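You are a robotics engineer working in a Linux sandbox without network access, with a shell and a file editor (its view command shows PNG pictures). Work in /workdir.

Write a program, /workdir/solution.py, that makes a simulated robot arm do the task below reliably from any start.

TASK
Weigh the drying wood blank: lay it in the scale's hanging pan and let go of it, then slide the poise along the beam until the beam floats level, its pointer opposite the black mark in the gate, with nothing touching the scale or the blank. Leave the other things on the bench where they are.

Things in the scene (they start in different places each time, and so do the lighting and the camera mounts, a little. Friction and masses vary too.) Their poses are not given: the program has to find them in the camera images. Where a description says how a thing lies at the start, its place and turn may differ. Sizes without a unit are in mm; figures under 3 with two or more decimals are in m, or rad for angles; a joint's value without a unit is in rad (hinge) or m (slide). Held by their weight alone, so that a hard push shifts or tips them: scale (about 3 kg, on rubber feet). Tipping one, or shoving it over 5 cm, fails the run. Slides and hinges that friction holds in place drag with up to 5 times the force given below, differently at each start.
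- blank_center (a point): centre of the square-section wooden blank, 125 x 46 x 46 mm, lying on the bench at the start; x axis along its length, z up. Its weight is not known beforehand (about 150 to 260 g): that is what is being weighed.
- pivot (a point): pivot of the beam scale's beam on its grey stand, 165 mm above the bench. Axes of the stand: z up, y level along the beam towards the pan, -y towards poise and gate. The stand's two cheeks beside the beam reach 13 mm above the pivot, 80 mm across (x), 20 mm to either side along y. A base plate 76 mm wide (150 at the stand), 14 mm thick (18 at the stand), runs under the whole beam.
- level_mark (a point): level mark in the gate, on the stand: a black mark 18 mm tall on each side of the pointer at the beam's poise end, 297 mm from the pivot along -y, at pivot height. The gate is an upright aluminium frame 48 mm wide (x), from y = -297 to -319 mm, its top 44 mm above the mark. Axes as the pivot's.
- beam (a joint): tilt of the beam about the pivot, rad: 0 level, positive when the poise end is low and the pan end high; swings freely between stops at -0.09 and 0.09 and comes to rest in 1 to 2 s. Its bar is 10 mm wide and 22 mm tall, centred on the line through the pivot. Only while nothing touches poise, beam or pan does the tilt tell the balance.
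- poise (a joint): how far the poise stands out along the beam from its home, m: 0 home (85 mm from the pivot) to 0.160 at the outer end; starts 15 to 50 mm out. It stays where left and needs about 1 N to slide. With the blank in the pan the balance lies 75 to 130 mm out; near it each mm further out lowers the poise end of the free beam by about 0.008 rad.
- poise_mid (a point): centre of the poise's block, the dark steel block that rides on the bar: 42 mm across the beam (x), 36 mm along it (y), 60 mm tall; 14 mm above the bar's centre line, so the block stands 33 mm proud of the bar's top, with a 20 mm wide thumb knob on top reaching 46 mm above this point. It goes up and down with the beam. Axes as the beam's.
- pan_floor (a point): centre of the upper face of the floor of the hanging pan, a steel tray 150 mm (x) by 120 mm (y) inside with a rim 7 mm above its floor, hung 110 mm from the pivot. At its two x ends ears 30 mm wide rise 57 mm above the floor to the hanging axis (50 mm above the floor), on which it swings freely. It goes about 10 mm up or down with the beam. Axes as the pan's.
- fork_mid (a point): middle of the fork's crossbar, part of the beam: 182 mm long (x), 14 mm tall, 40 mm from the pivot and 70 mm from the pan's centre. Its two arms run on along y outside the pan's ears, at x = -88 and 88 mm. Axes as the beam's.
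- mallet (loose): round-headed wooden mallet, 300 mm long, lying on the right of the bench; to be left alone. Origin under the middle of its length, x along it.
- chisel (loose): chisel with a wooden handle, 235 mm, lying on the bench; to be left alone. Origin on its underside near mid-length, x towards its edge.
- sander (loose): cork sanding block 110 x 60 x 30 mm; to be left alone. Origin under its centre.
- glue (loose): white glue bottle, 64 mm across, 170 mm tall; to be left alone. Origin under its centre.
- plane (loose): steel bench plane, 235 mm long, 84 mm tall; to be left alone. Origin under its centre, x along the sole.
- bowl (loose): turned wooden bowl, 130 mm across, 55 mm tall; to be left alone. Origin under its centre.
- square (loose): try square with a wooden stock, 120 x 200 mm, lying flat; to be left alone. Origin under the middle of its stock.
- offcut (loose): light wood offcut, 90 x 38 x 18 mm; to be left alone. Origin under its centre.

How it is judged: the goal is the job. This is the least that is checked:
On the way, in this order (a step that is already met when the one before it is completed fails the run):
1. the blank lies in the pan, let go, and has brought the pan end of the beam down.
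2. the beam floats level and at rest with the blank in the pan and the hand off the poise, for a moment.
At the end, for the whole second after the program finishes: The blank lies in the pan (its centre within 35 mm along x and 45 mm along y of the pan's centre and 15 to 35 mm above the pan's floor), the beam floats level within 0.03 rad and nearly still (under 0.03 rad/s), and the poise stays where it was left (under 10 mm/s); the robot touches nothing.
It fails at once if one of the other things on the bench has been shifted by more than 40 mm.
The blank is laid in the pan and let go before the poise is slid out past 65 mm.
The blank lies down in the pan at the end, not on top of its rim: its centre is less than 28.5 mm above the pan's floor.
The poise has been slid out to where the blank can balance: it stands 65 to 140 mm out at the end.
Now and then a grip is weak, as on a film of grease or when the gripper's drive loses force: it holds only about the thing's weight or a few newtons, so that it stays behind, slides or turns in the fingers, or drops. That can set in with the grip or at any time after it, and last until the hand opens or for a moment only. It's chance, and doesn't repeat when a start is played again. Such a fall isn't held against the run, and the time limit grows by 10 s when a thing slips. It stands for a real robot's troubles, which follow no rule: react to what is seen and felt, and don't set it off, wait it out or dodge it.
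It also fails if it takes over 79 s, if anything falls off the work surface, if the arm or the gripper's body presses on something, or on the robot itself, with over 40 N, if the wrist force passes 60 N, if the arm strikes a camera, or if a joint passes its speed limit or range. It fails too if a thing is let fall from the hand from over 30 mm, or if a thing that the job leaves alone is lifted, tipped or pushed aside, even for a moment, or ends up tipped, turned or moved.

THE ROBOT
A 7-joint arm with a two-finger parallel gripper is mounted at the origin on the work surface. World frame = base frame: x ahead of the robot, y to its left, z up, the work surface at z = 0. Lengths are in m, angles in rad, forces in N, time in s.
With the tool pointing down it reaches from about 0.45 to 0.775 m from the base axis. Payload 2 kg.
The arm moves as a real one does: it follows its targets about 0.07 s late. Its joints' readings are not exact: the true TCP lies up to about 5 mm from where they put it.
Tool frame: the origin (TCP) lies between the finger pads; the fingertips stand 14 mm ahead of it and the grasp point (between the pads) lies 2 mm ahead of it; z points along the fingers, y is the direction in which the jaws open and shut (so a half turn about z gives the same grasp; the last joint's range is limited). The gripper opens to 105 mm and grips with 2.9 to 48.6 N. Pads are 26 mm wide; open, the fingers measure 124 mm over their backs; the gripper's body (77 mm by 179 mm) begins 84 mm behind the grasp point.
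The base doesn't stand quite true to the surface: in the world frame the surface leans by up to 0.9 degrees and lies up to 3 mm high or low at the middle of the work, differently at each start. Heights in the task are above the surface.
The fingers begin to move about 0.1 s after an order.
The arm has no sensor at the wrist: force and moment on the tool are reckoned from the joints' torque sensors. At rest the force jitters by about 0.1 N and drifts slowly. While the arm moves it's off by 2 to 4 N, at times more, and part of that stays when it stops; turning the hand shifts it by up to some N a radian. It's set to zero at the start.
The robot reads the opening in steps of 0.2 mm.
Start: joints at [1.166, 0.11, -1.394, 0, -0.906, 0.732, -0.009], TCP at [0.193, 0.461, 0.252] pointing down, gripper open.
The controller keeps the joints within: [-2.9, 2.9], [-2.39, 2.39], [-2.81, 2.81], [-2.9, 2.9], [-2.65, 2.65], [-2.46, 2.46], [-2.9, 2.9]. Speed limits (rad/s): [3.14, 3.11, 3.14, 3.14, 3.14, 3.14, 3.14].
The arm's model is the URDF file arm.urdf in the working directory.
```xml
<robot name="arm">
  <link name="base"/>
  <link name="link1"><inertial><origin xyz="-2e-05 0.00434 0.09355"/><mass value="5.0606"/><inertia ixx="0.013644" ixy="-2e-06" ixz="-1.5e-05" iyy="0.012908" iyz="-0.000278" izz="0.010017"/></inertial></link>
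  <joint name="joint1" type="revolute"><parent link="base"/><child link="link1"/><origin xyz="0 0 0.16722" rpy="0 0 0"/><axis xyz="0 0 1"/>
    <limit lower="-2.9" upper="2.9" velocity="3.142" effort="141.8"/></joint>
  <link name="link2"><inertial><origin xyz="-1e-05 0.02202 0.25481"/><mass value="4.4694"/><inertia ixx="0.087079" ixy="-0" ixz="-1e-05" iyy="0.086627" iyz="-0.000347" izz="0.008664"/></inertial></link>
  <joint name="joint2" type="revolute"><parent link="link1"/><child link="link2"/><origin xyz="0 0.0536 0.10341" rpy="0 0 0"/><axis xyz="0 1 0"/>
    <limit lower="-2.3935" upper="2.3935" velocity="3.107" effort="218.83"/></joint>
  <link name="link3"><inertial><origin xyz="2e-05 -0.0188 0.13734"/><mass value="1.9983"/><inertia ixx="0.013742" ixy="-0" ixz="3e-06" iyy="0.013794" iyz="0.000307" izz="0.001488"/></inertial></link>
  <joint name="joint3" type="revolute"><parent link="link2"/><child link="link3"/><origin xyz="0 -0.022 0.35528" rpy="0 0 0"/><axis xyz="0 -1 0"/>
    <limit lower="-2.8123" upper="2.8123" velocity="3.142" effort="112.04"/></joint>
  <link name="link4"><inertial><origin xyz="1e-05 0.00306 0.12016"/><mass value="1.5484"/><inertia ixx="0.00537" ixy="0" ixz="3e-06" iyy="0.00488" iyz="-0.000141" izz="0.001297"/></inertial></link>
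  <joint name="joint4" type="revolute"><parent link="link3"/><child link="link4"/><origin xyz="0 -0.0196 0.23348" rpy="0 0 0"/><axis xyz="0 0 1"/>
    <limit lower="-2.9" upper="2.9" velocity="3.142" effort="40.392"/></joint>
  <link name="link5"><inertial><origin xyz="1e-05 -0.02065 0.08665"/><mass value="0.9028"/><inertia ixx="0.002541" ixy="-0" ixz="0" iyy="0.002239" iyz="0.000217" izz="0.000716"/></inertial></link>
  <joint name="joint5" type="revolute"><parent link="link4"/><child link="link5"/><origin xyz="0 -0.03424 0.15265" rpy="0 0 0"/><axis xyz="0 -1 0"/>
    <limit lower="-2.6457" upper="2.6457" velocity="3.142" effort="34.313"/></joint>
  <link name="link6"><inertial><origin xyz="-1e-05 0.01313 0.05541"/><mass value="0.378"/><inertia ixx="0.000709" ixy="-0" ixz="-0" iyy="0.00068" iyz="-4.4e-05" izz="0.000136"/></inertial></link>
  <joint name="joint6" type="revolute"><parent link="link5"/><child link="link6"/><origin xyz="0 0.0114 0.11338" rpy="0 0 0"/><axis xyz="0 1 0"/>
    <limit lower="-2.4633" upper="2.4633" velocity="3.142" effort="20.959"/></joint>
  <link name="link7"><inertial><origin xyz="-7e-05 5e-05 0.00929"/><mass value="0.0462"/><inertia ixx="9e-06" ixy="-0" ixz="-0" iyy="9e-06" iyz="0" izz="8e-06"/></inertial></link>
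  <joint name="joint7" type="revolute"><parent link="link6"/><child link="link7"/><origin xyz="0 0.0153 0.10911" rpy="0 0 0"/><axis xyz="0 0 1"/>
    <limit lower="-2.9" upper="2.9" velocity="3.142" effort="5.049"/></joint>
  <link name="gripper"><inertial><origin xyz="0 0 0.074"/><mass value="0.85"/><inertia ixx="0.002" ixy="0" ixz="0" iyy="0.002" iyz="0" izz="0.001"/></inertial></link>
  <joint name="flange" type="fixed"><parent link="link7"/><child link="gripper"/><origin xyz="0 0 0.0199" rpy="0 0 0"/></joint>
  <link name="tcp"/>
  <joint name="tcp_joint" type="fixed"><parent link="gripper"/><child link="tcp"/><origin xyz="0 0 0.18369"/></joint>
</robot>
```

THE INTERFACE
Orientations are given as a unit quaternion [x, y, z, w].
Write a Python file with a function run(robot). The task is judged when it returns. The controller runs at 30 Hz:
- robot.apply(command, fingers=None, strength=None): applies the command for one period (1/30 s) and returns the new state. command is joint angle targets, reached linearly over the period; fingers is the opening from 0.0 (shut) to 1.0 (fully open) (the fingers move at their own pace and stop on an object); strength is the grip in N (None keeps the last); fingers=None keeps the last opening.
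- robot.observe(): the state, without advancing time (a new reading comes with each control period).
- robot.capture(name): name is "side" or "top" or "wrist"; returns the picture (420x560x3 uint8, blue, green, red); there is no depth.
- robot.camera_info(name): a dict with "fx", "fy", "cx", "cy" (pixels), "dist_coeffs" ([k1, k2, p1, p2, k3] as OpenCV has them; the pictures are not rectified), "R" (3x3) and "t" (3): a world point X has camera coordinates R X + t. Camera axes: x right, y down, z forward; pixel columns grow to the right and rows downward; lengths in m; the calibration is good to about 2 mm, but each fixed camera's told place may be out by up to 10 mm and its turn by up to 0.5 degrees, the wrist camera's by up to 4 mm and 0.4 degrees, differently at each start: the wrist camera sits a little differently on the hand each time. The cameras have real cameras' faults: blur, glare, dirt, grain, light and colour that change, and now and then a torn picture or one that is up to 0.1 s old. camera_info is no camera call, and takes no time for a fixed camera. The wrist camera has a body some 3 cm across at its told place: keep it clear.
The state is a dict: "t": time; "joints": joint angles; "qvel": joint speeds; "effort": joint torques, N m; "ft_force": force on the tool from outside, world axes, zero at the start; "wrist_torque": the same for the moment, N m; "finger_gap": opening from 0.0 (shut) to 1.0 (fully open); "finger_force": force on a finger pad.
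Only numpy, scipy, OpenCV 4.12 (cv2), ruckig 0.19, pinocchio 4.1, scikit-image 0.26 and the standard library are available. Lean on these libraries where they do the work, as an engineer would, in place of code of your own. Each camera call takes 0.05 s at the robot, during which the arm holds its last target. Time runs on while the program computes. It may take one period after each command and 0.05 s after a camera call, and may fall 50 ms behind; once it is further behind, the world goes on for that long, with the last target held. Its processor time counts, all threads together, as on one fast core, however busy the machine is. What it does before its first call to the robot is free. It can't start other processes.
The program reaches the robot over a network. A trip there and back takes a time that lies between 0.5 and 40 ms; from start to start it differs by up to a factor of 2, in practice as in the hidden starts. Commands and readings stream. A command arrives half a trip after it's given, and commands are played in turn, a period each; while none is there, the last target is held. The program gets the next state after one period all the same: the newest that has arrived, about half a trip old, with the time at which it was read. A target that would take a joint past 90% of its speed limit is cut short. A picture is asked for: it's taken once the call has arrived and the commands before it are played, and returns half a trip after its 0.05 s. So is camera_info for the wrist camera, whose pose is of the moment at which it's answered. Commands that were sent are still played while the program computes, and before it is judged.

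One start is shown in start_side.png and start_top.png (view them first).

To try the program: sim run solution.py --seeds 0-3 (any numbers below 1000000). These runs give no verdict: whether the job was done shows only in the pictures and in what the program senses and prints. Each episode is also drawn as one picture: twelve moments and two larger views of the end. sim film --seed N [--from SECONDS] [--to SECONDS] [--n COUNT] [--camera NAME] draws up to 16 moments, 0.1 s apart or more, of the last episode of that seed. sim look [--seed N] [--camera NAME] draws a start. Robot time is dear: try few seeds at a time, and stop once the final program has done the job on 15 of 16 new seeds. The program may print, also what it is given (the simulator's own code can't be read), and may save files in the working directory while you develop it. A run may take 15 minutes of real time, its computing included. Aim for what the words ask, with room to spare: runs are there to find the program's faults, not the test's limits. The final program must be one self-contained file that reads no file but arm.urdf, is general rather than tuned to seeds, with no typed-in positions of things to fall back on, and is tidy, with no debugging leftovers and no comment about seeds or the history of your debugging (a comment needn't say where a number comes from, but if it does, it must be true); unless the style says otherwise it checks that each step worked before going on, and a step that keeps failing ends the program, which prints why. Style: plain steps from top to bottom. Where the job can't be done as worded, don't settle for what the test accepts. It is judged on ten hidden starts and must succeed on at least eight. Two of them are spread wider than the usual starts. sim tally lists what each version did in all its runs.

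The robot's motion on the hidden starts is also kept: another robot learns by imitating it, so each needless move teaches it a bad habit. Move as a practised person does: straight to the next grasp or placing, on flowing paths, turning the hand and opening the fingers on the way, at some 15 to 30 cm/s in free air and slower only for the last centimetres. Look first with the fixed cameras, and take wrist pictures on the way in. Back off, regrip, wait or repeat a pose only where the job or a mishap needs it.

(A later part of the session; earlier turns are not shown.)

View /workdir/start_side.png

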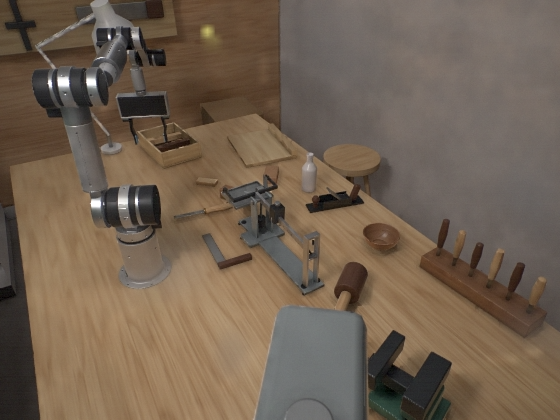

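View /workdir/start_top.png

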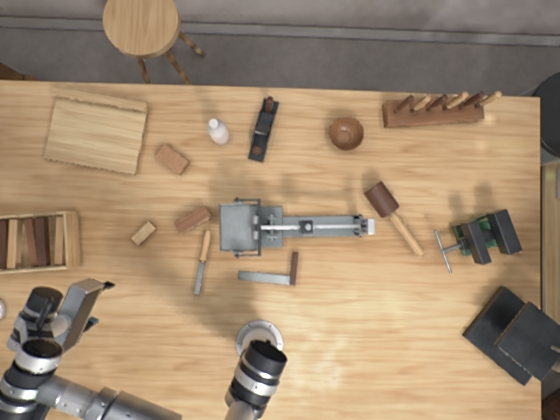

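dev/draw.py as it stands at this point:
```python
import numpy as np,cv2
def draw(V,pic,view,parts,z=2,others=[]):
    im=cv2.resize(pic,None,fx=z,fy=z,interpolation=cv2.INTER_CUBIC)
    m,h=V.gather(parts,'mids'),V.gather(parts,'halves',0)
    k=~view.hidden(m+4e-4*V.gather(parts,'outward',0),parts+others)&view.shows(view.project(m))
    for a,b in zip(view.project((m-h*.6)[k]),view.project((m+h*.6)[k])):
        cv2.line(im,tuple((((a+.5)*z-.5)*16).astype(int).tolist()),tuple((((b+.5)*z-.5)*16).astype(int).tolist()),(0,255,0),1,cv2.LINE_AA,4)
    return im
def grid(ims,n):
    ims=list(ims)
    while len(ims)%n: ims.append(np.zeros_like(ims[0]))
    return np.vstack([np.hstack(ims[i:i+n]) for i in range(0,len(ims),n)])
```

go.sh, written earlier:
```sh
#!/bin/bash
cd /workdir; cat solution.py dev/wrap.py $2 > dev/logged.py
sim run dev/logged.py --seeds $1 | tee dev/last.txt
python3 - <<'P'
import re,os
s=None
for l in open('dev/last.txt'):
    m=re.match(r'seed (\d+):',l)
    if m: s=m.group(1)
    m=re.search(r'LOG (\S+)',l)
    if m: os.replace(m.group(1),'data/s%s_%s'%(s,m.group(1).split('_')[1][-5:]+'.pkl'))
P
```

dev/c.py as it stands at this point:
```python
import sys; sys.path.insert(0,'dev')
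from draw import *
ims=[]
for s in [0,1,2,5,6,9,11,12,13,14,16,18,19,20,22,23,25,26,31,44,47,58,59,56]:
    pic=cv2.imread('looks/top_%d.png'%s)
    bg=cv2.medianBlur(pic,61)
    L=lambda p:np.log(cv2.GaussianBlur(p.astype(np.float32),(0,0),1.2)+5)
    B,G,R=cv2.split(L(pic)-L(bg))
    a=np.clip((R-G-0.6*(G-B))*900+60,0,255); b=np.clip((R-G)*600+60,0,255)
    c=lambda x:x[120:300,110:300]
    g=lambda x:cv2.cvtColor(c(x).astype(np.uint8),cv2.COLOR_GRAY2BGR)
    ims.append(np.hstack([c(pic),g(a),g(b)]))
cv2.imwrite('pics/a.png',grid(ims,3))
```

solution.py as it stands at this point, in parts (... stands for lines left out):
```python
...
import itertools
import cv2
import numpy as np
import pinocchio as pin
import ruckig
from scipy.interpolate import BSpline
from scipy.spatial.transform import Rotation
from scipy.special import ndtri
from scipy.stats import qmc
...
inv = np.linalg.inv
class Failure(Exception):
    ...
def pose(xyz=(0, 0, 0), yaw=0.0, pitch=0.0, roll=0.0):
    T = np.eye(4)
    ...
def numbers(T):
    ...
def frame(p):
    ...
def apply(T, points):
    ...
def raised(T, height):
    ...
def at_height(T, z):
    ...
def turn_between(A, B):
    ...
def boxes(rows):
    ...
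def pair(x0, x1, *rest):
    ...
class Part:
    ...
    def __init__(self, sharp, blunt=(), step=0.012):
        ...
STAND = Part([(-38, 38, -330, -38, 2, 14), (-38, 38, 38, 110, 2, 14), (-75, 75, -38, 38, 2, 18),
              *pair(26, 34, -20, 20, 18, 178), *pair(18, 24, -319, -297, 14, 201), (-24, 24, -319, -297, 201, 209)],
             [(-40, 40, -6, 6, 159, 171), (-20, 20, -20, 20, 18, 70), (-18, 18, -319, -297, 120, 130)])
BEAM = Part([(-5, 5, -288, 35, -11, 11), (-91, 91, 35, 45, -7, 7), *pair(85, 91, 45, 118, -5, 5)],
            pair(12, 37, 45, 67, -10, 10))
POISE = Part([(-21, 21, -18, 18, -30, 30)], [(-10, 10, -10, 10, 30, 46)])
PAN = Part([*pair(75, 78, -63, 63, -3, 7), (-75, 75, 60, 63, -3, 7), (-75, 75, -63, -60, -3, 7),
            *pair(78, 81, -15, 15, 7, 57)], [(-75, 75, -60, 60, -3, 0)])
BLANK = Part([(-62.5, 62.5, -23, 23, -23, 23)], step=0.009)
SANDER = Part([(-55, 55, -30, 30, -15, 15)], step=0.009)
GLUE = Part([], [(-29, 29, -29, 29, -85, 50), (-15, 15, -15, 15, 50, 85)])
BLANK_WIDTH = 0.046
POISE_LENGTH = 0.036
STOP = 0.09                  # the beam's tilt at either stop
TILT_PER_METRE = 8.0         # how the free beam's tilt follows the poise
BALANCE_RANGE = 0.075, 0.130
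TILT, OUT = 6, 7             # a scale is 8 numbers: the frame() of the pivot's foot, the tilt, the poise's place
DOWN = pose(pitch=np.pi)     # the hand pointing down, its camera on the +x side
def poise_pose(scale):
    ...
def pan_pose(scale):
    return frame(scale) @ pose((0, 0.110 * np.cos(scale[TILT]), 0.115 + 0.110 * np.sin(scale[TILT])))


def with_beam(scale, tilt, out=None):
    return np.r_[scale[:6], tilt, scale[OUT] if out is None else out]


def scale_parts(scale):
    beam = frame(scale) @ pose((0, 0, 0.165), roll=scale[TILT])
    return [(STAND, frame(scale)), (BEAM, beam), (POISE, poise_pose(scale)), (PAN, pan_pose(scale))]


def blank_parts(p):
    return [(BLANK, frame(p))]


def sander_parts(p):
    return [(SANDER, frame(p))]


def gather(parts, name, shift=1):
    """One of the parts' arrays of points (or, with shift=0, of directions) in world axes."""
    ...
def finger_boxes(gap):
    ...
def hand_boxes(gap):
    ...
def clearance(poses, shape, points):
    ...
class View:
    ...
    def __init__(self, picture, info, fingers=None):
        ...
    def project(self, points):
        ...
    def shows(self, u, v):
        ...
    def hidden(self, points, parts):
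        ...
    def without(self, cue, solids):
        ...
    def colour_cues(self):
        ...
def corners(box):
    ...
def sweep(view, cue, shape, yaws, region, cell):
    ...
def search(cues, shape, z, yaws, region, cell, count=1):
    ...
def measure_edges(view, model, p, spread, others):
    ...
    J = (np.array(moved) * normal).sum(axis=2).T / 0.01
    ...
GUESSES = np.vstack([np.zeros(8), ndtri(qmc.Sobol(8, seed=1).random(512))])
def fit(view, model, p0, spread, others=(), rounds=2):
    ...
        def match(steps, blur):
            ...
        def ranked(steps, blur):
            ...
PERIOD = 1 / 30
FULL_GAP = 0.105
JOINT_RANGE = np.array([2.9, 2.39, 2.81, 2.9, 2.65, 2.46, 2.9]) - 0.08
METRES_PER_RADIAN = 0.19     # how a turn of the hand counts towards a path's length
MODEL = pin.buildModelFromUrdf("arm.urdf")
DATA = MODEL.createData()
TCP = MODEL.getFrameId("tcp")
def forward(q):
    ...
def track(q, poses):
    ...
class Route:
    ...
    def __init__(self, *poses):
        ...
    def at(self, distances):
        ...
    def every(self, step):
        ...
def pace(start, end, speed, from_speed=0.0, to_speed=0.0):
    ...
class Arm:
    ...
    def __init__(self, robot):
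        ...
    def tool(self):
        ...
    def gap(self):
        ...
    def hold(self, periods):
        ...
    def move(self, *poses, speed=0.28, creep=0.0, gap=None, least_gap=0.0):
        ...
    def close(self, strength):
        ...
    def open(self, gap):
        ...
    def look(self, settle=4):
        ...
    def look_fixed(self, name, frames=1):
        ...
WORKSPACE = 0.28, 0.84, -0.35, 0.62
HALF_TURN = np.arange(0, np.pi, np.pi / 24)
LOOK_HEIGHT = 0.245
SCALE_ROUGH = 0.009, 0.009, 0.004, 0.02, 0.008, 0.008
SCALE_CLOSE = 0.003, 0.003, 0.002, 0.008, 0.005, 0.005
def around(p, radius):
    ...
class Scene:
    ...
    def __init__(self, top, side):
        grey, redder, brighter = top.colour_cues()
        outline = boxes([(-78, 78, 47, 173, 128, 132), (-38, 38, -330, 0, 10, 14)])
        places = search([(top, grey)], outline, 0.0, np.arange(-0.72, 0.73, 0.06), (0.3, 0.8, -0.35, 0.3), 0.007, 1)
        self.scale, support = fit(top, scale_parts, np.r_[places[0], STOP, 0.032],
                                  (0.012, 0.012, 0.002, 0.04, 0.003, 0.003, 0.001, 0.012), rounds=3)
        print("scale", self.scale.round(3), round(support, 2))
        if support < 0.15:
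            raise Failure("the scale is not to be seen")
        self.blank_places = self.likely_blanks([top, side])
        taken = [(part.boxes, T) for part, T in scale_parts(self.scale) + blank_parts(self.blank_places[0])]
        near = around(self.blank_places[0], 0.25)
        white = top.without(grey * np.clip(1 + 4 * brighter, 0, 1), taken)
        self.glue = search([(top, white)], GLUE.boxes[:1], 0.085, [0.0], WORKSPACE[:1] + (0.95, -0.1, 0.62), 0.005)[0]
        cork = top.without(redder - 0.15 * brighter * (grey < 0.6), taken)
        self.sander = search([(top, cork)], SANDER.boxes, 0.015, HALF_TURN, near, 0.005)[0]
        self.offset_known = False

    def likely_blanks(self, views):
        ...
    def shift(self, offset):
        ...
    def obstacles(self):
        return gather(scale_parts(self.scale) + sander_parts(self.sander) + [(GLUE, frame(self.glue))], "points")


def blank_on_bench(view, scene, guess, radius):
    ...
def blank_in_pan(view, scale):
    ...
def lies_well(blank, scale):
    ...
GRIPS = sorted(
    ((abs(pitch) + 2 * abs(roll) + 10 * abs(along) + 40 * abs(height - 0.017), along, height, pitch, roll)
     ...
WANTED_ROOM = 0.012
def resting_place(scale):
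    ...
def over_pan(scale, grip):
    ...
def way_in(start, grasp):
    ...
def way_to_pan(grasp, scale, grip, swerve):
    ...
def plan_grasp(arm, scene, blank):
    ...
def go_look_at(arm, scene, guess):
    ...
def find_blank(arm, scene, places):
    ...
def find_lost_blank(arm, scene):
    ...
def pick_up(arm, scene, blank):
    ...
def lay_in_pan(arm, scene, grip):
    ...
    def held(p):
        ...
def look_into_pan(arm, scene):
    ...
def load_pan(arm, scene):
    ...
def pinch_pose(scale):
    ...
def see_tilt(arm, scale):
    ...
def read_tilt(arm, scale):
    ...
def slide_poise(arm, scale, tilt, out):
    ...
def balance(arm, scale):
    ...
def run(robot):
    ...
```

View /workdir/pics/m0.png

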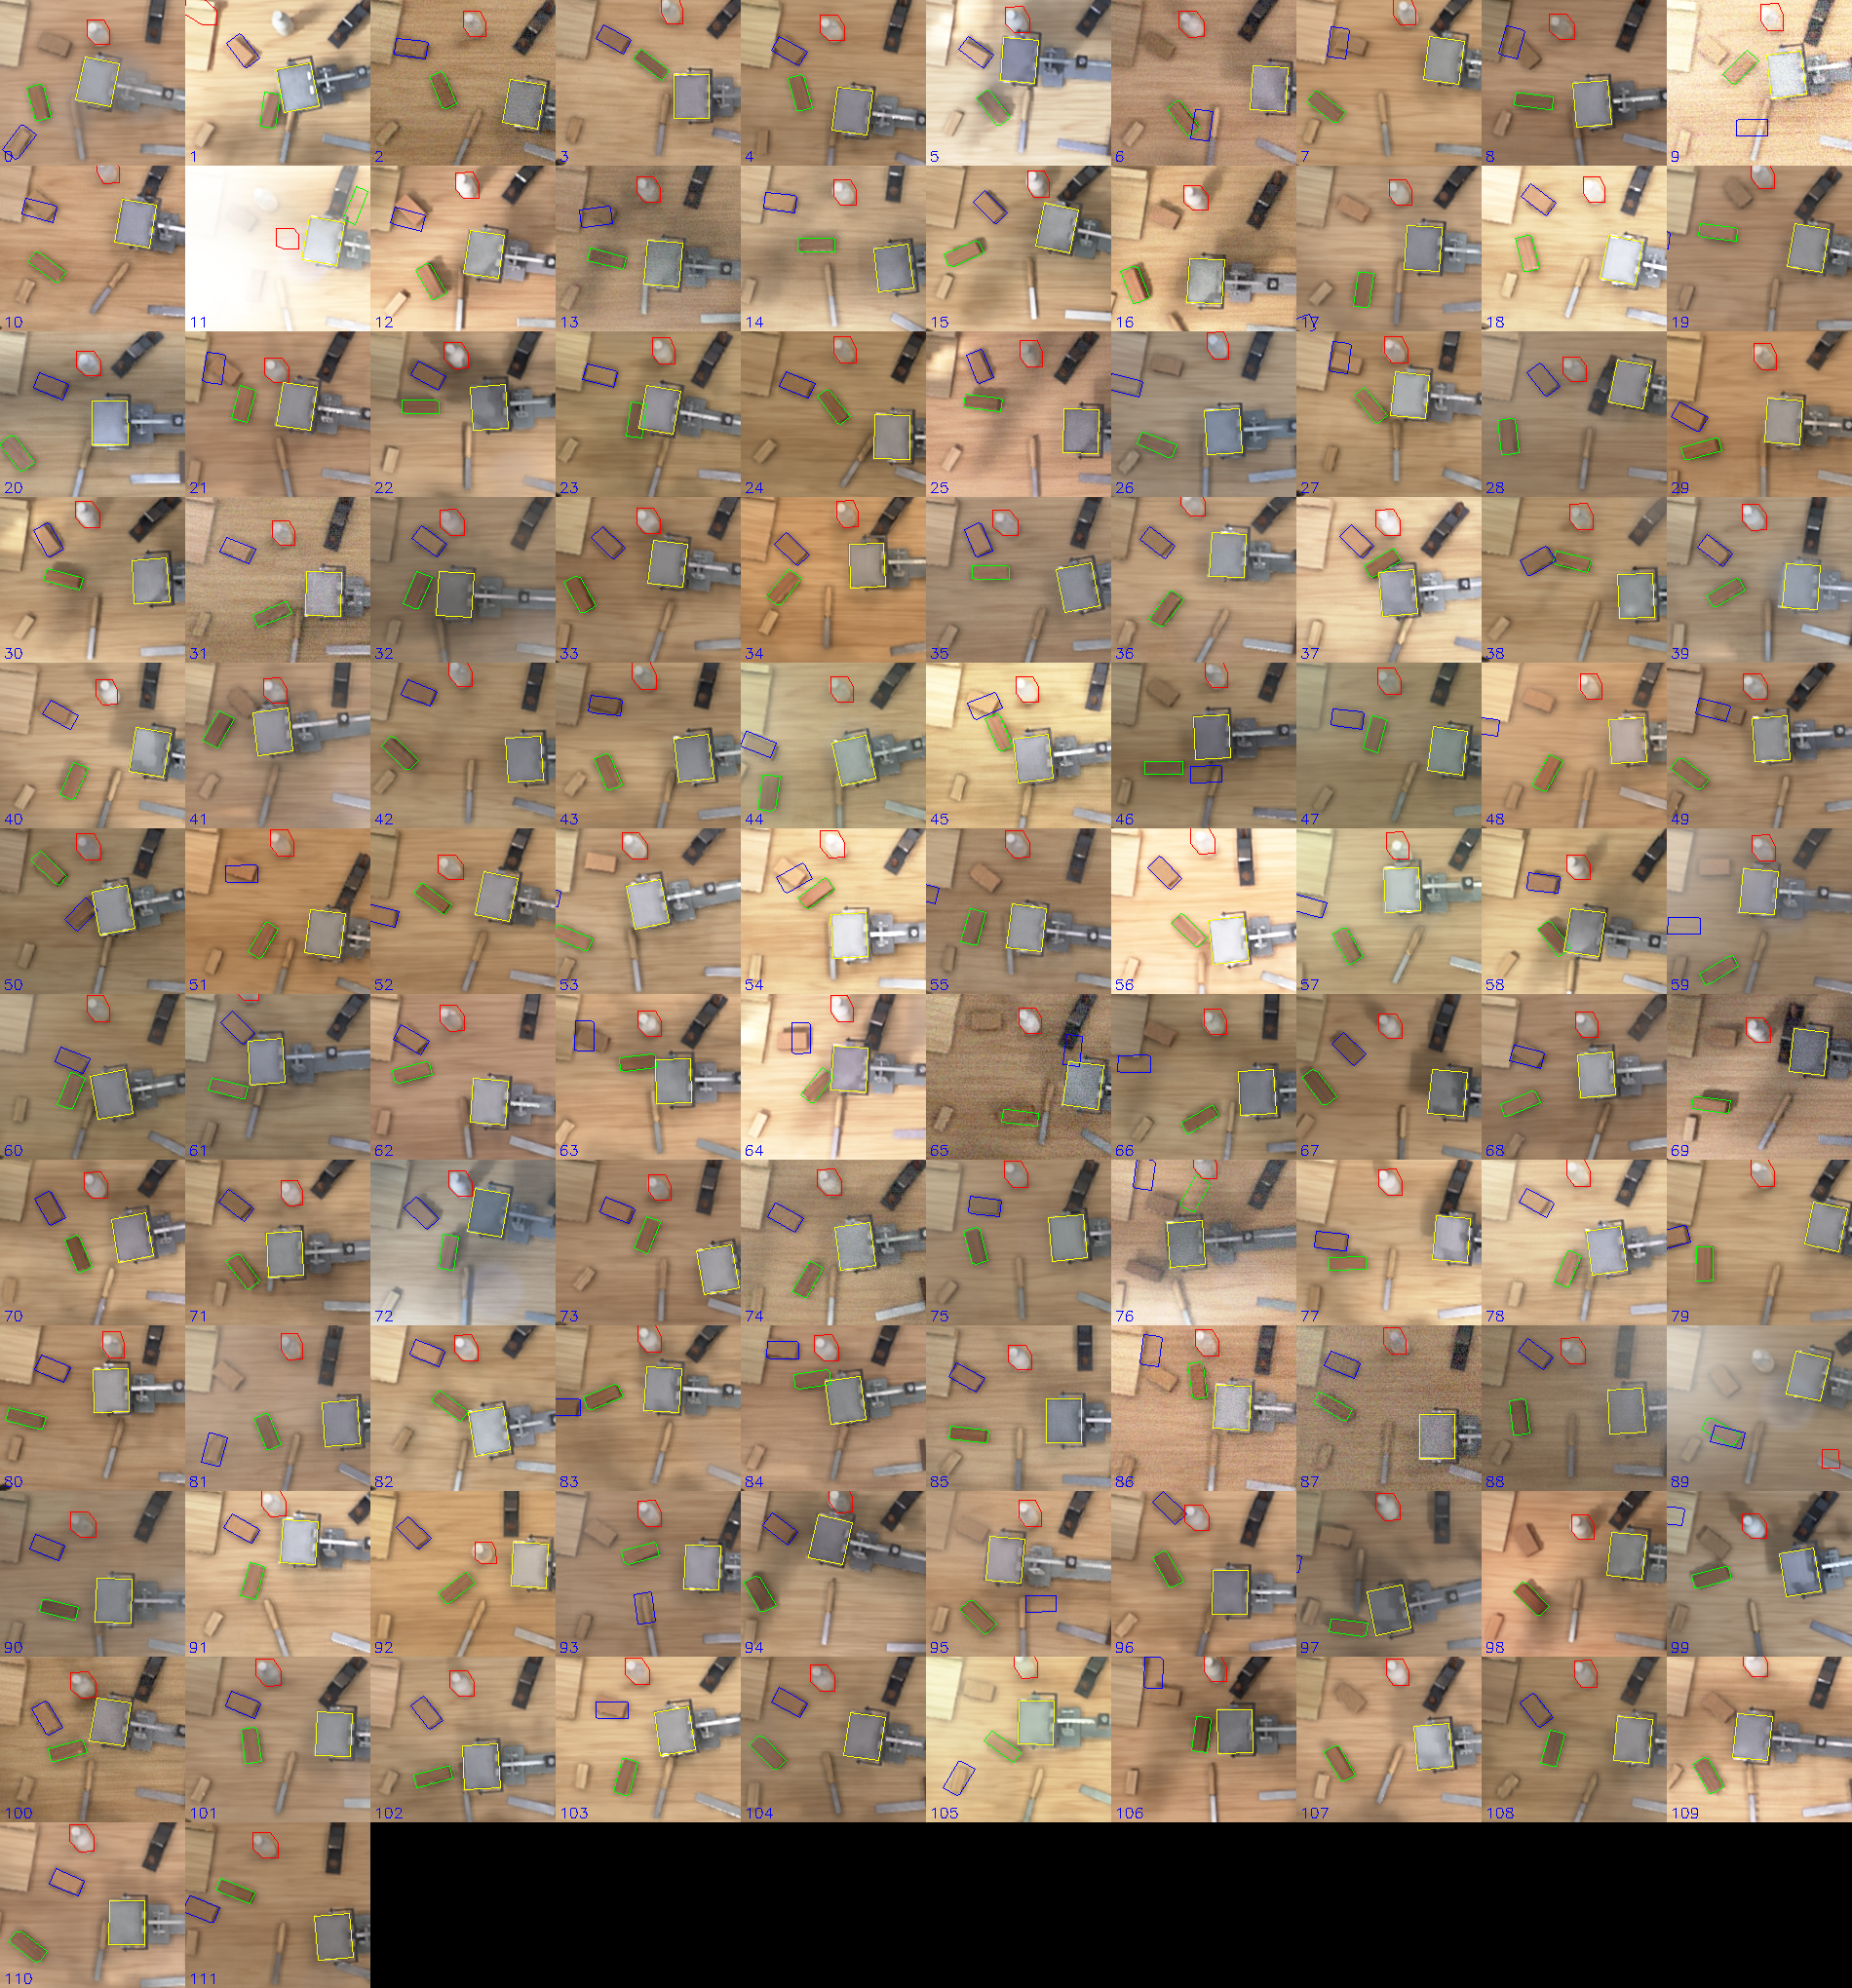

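```bash
cd /workdir; dev/go.sh 4
```

```text
seed 4: ran (22.32 s, 0.14 s of it while the program computed)
  peaks (forces smoothed over 0.04 s; joint_speed as a share of its limit): {'wrist_N': 6.15, 'joint_speed': 0.19}
  printed:
    scale [ 0.425  0.021 -0.    -0.122  0.004 -0.002  0.09   0.038] 0.52
    grasp (np.float64(0.0289), 0, 0.017, np.float64(0.0), 0, 0, 0)
    blank [ 5.046e-01  3.469e-01  1.980e-02  3.346e-01 -4.000e-04  1.000e-04] 0.53 0.47
    grasp (np.float64(0.0289), 0, 0.017, np.float64(0.0), 0, 0, 0)
    closed 0.04568168853394181 39.9729198217392
    in hand [ 0.0019  0.      0.0009  0.0053  0.0092 -0.0007] 0.65
    scale at pan [ 0.4248  0.022   0.002  -0.1089  0.0172 -0.0025  0.09    0.0382] 0.47
    scale loaded [ 0.4237  0.024   0.001  -0.1069  0.0191  0.0017 -0.0897  0.0385] 0.43 0.38
    in pan [-0.0015 -0.0002  0.0232 -0.0024 -0.0011  0.0332] 0.52
      t 10.97 tilt [ 0.4254  0.0249  0.0026 -0.1071  0.0179  0.0016 -0.0973  0.0385] 0.36
    pinched 0.036960638904734736 13.800599325913936 [0.5 7.8 0.5]
    slid 0.10250000000000001 0.0363377067883628 [ 4.8 11.6 -2.5] [ 0.1  1.  -1. ]
      t 12.74 tilt [ 0.4258  0.0244  0.0018 -0.1086  0.0178 -0.0007  0.0098  0.1024] 0.36
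      t 12.92 tilt [ 0.4258  0.0243  0.0018 -0.1092  0.0183 -0.0006  0.0559  0.1018] 0.36
      t 13.08 tilt [ 0.4257  0.0244  0.0019 -0.1085  0.0183 -0.0007  0.058   0.101 ] 0.35
      t 13.26 tilt [ 4.259e-01  2.430e-02  1.700e-03 -1.090e-01  1.810e-02 -4.000e-04
      8.790e-02  1.030e-01] 0.35
      t 13.43 tilt [ 0.4258  0.0242  0.0016 -0.1091  0.0183 -0.0006  0.0892  0.1029] 0.36
      t 13.60 tilt [ 0.4258  0.0243  0.0016 -0.1091  0.0183 -0.0006  0.0891  0.1027] 0.36
      t 13.78 tilt [ 0.4259  0.0243  0.0016 -0.1093  0.0183 -0.0005  0.0894  0.1023] 0.36
      t 13.95 tilt [ 0.4258  0.0243  0.0016 -0.109   0.0181 -0.0006  0.0905  0.1026] 0.36
    pinched 0.03716828294352538 13.892672684742138 [1.2 7.8 1.9]
    slid 0.08316469560453078 0.03613006274957216 [-0.6  1.6 -1.4] [-0.7 -0.6 -0.4]
      t 16.16 tilt [ 0.4256  0.0246  0.0009 -0.1086  0.019   0.0012 -0.0597  0.0832] 0.35
      t 16.32 tilt [ 0.4256  0.0244  0.0012 -0.1088  0.0188  0.0009 -0.0402  0.0832] 0.35
      t 16.50 tilt [ 0.4256  0.0245  0.0009 -0.1088  0.019   0.0011 -0.0544  0.0832] 0.35
      t 16.68 tilt [ 0.4256  0.0246  0.0009 -0.1086  0.0189  0.0011 -0.052   0.0832] 0.34
      t 16.84 tilt [ 0.4256  0.0245  0.0009 -0.1092  0.0194  0.0012 -0.0501  0.0832] 0.34
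      t 17.02 tilt [ 0.4257  0.0245  0.0008 -0.1086  0.0187  0.0011 -0.0498  0.0832] 0.35
      t 17.19 tilt [ 0.4257  0.0245  0.0008 -0.1088  0.0189  0.0012 -0.0499  0.0832] 0.34
      t 17.36 tilt [ 0.4256  0.0245  0.0008 -0.1088  0.0191  0.0011 -0.0503  0.0832] 0.35
    pinched 0.03613006274957216 13.97219493985176 [ 0.7  4.3 -0.5]
    slid 0.08940768336433205 0.035922418710781515 [5.8 8.5 2.5] [0.8 0.7 0.4]
      t 19.00 tilt [ 0.4256  0.0247  0.0008 -0.1084  0.0195  0.0007  0.034   0.0894] 0.34
      t 19.18 tilt [ 0.4258  0.0248  0.0006 -0.1083  0.0186  0.0009  0.0272  0.0894] 0.34
      t 19.35 tilt [ 0.4258  0.0248  0.0006 -0.1083  0.0187  0.0008  0.0189  0.0894] 0.34
      t 19.52 tilt [ 0.4258  0.0248  0.0006 -0.1084  0.0188  0.0009  0.0115  0.0894] 0.33
      t 19.69 tilt [ 0.4258  0.0249  0.0008 -0.1082  0.0191  0.0009  0.0078  0.0894] 0.34
      t 19.87 tilt [ 0.4257  0.0249  0.0008 -0.1081  0.0192  0.0008  0.0024  0.0894] 0.34
      t 20.03 tilt [ 0.4257  0.0249  0.001  -0.108   0.0191  0.0007  0.0131  0.0894] 0.34
      t 20.21 tilt [ 0.4257  0.0249  0.0008 -0.1081  0.019   0.0007  0.0043  0.0894] 0.34
    The beam floats at 0.004 rad with the poise 89 mm out.
    LOG data/run_1799218736_-0.03779.pkl
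seed 4 drawn, picture: /workdir/pics/film_4_4.png
1 run
```

View /workdir/pics/film_4_4.png

```bash
cd /workdir; cat > dev/show.py <<'E'
import sys,glob,pickle,os; sys.path.insert(0,'dev'); sys.path.insert(0,'.')
import numpy as np,cv2,solution as S
from draw import grid
def load(s): return pickle.load(open(max(glob.glob('data/s%s_*'%s),key=os.path.getmtime),'rb'))
def draw(pic,view,parts,others,z=1.5,im=None,col=(0,255,0)):
    if im is None: im=cv2.resize(pic,None,fx=z,fy=z,interpolation=cv2.INTER_CUBIC)
    m,h=S.gather(parts,'mids'),S.gather(parts,'halves',0)
    k=~view.hidden(m+.2*(S.gather(parts,'faces_a',0)+S.gather(parts,'faces_b',0)),parts+others)&view.shows(*view.project(m).T)
    for a,b in zip(view.project((m-h*.5)[k]),view.project((m+h*.5)[k])):
        cv2.line(im,tuple((((a+.5)*z-.5)*16).astype(int).tolist()),tuple((((b+.5)*z-.5)*16).astype(int).tolist()),col,1,cv2.LINE_AA,4)
    return im
def shots(ev):
    out=[];st=None
    for e in ev:
        if e[0] in('obs','apply'): st=e[1]
        if e[0]=='cap': pic=e[2]
        if e[0]=='info' and e[1]=='wrist': out.append(dict(pic=pic,info=e[2],st=st,fits=[]))
        if e[0]=='fit' and e[7] is not None: out[-1]['fits'].append(e)
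    for o in out: o['view']=S.View(o['pic'],o['info'],(S.finger_boxes(o['st']['finger_gap']*.105),S.forward(o['st']['joints'])))
    return out
def render(o,z):
    im=cv2.resize(o['pic'],None,fx=z,fy=z,interpolation=cv2.INTER_CUBIC); done=set()
    for e in sorted(o['fits'],key=lambda e:-e[4][1]):
        if e[1] in done or e[1]=='sander_parts': continue
        done.add(e[1]); P=lambda L:[(getattr(S,n),T) for n,T in L]
        draw(None,o['view'],P(e[5]),P(e[6]),z,im,(0,255,0) if e[1]=='scale_parts' else (255,255,0))
    cv2.putText(im,'%.1f'%o['st']['t'],(3,15),0,.5,(0,0,255),2)
    return im[:int(320*z)]
if __name__=='__main__':
    ims=[]
    z=float(sys.argv[3]) if len(sys.argv)>3 else 1.6
    for s in sys.argv[1].split(','):
        sh=shots(load(s))
        for i in map(int,sys.argv[2].split(',')):
            if i<len(sh): ims.append(render(sh[i],z))
    cv2.imwrite('pics/a.png',grid(ims,int(1950/560/z)))
E
python3 dev/show.py 4 0,1,2,3,6,11,19,27
```

View /workdir/pics/a.png

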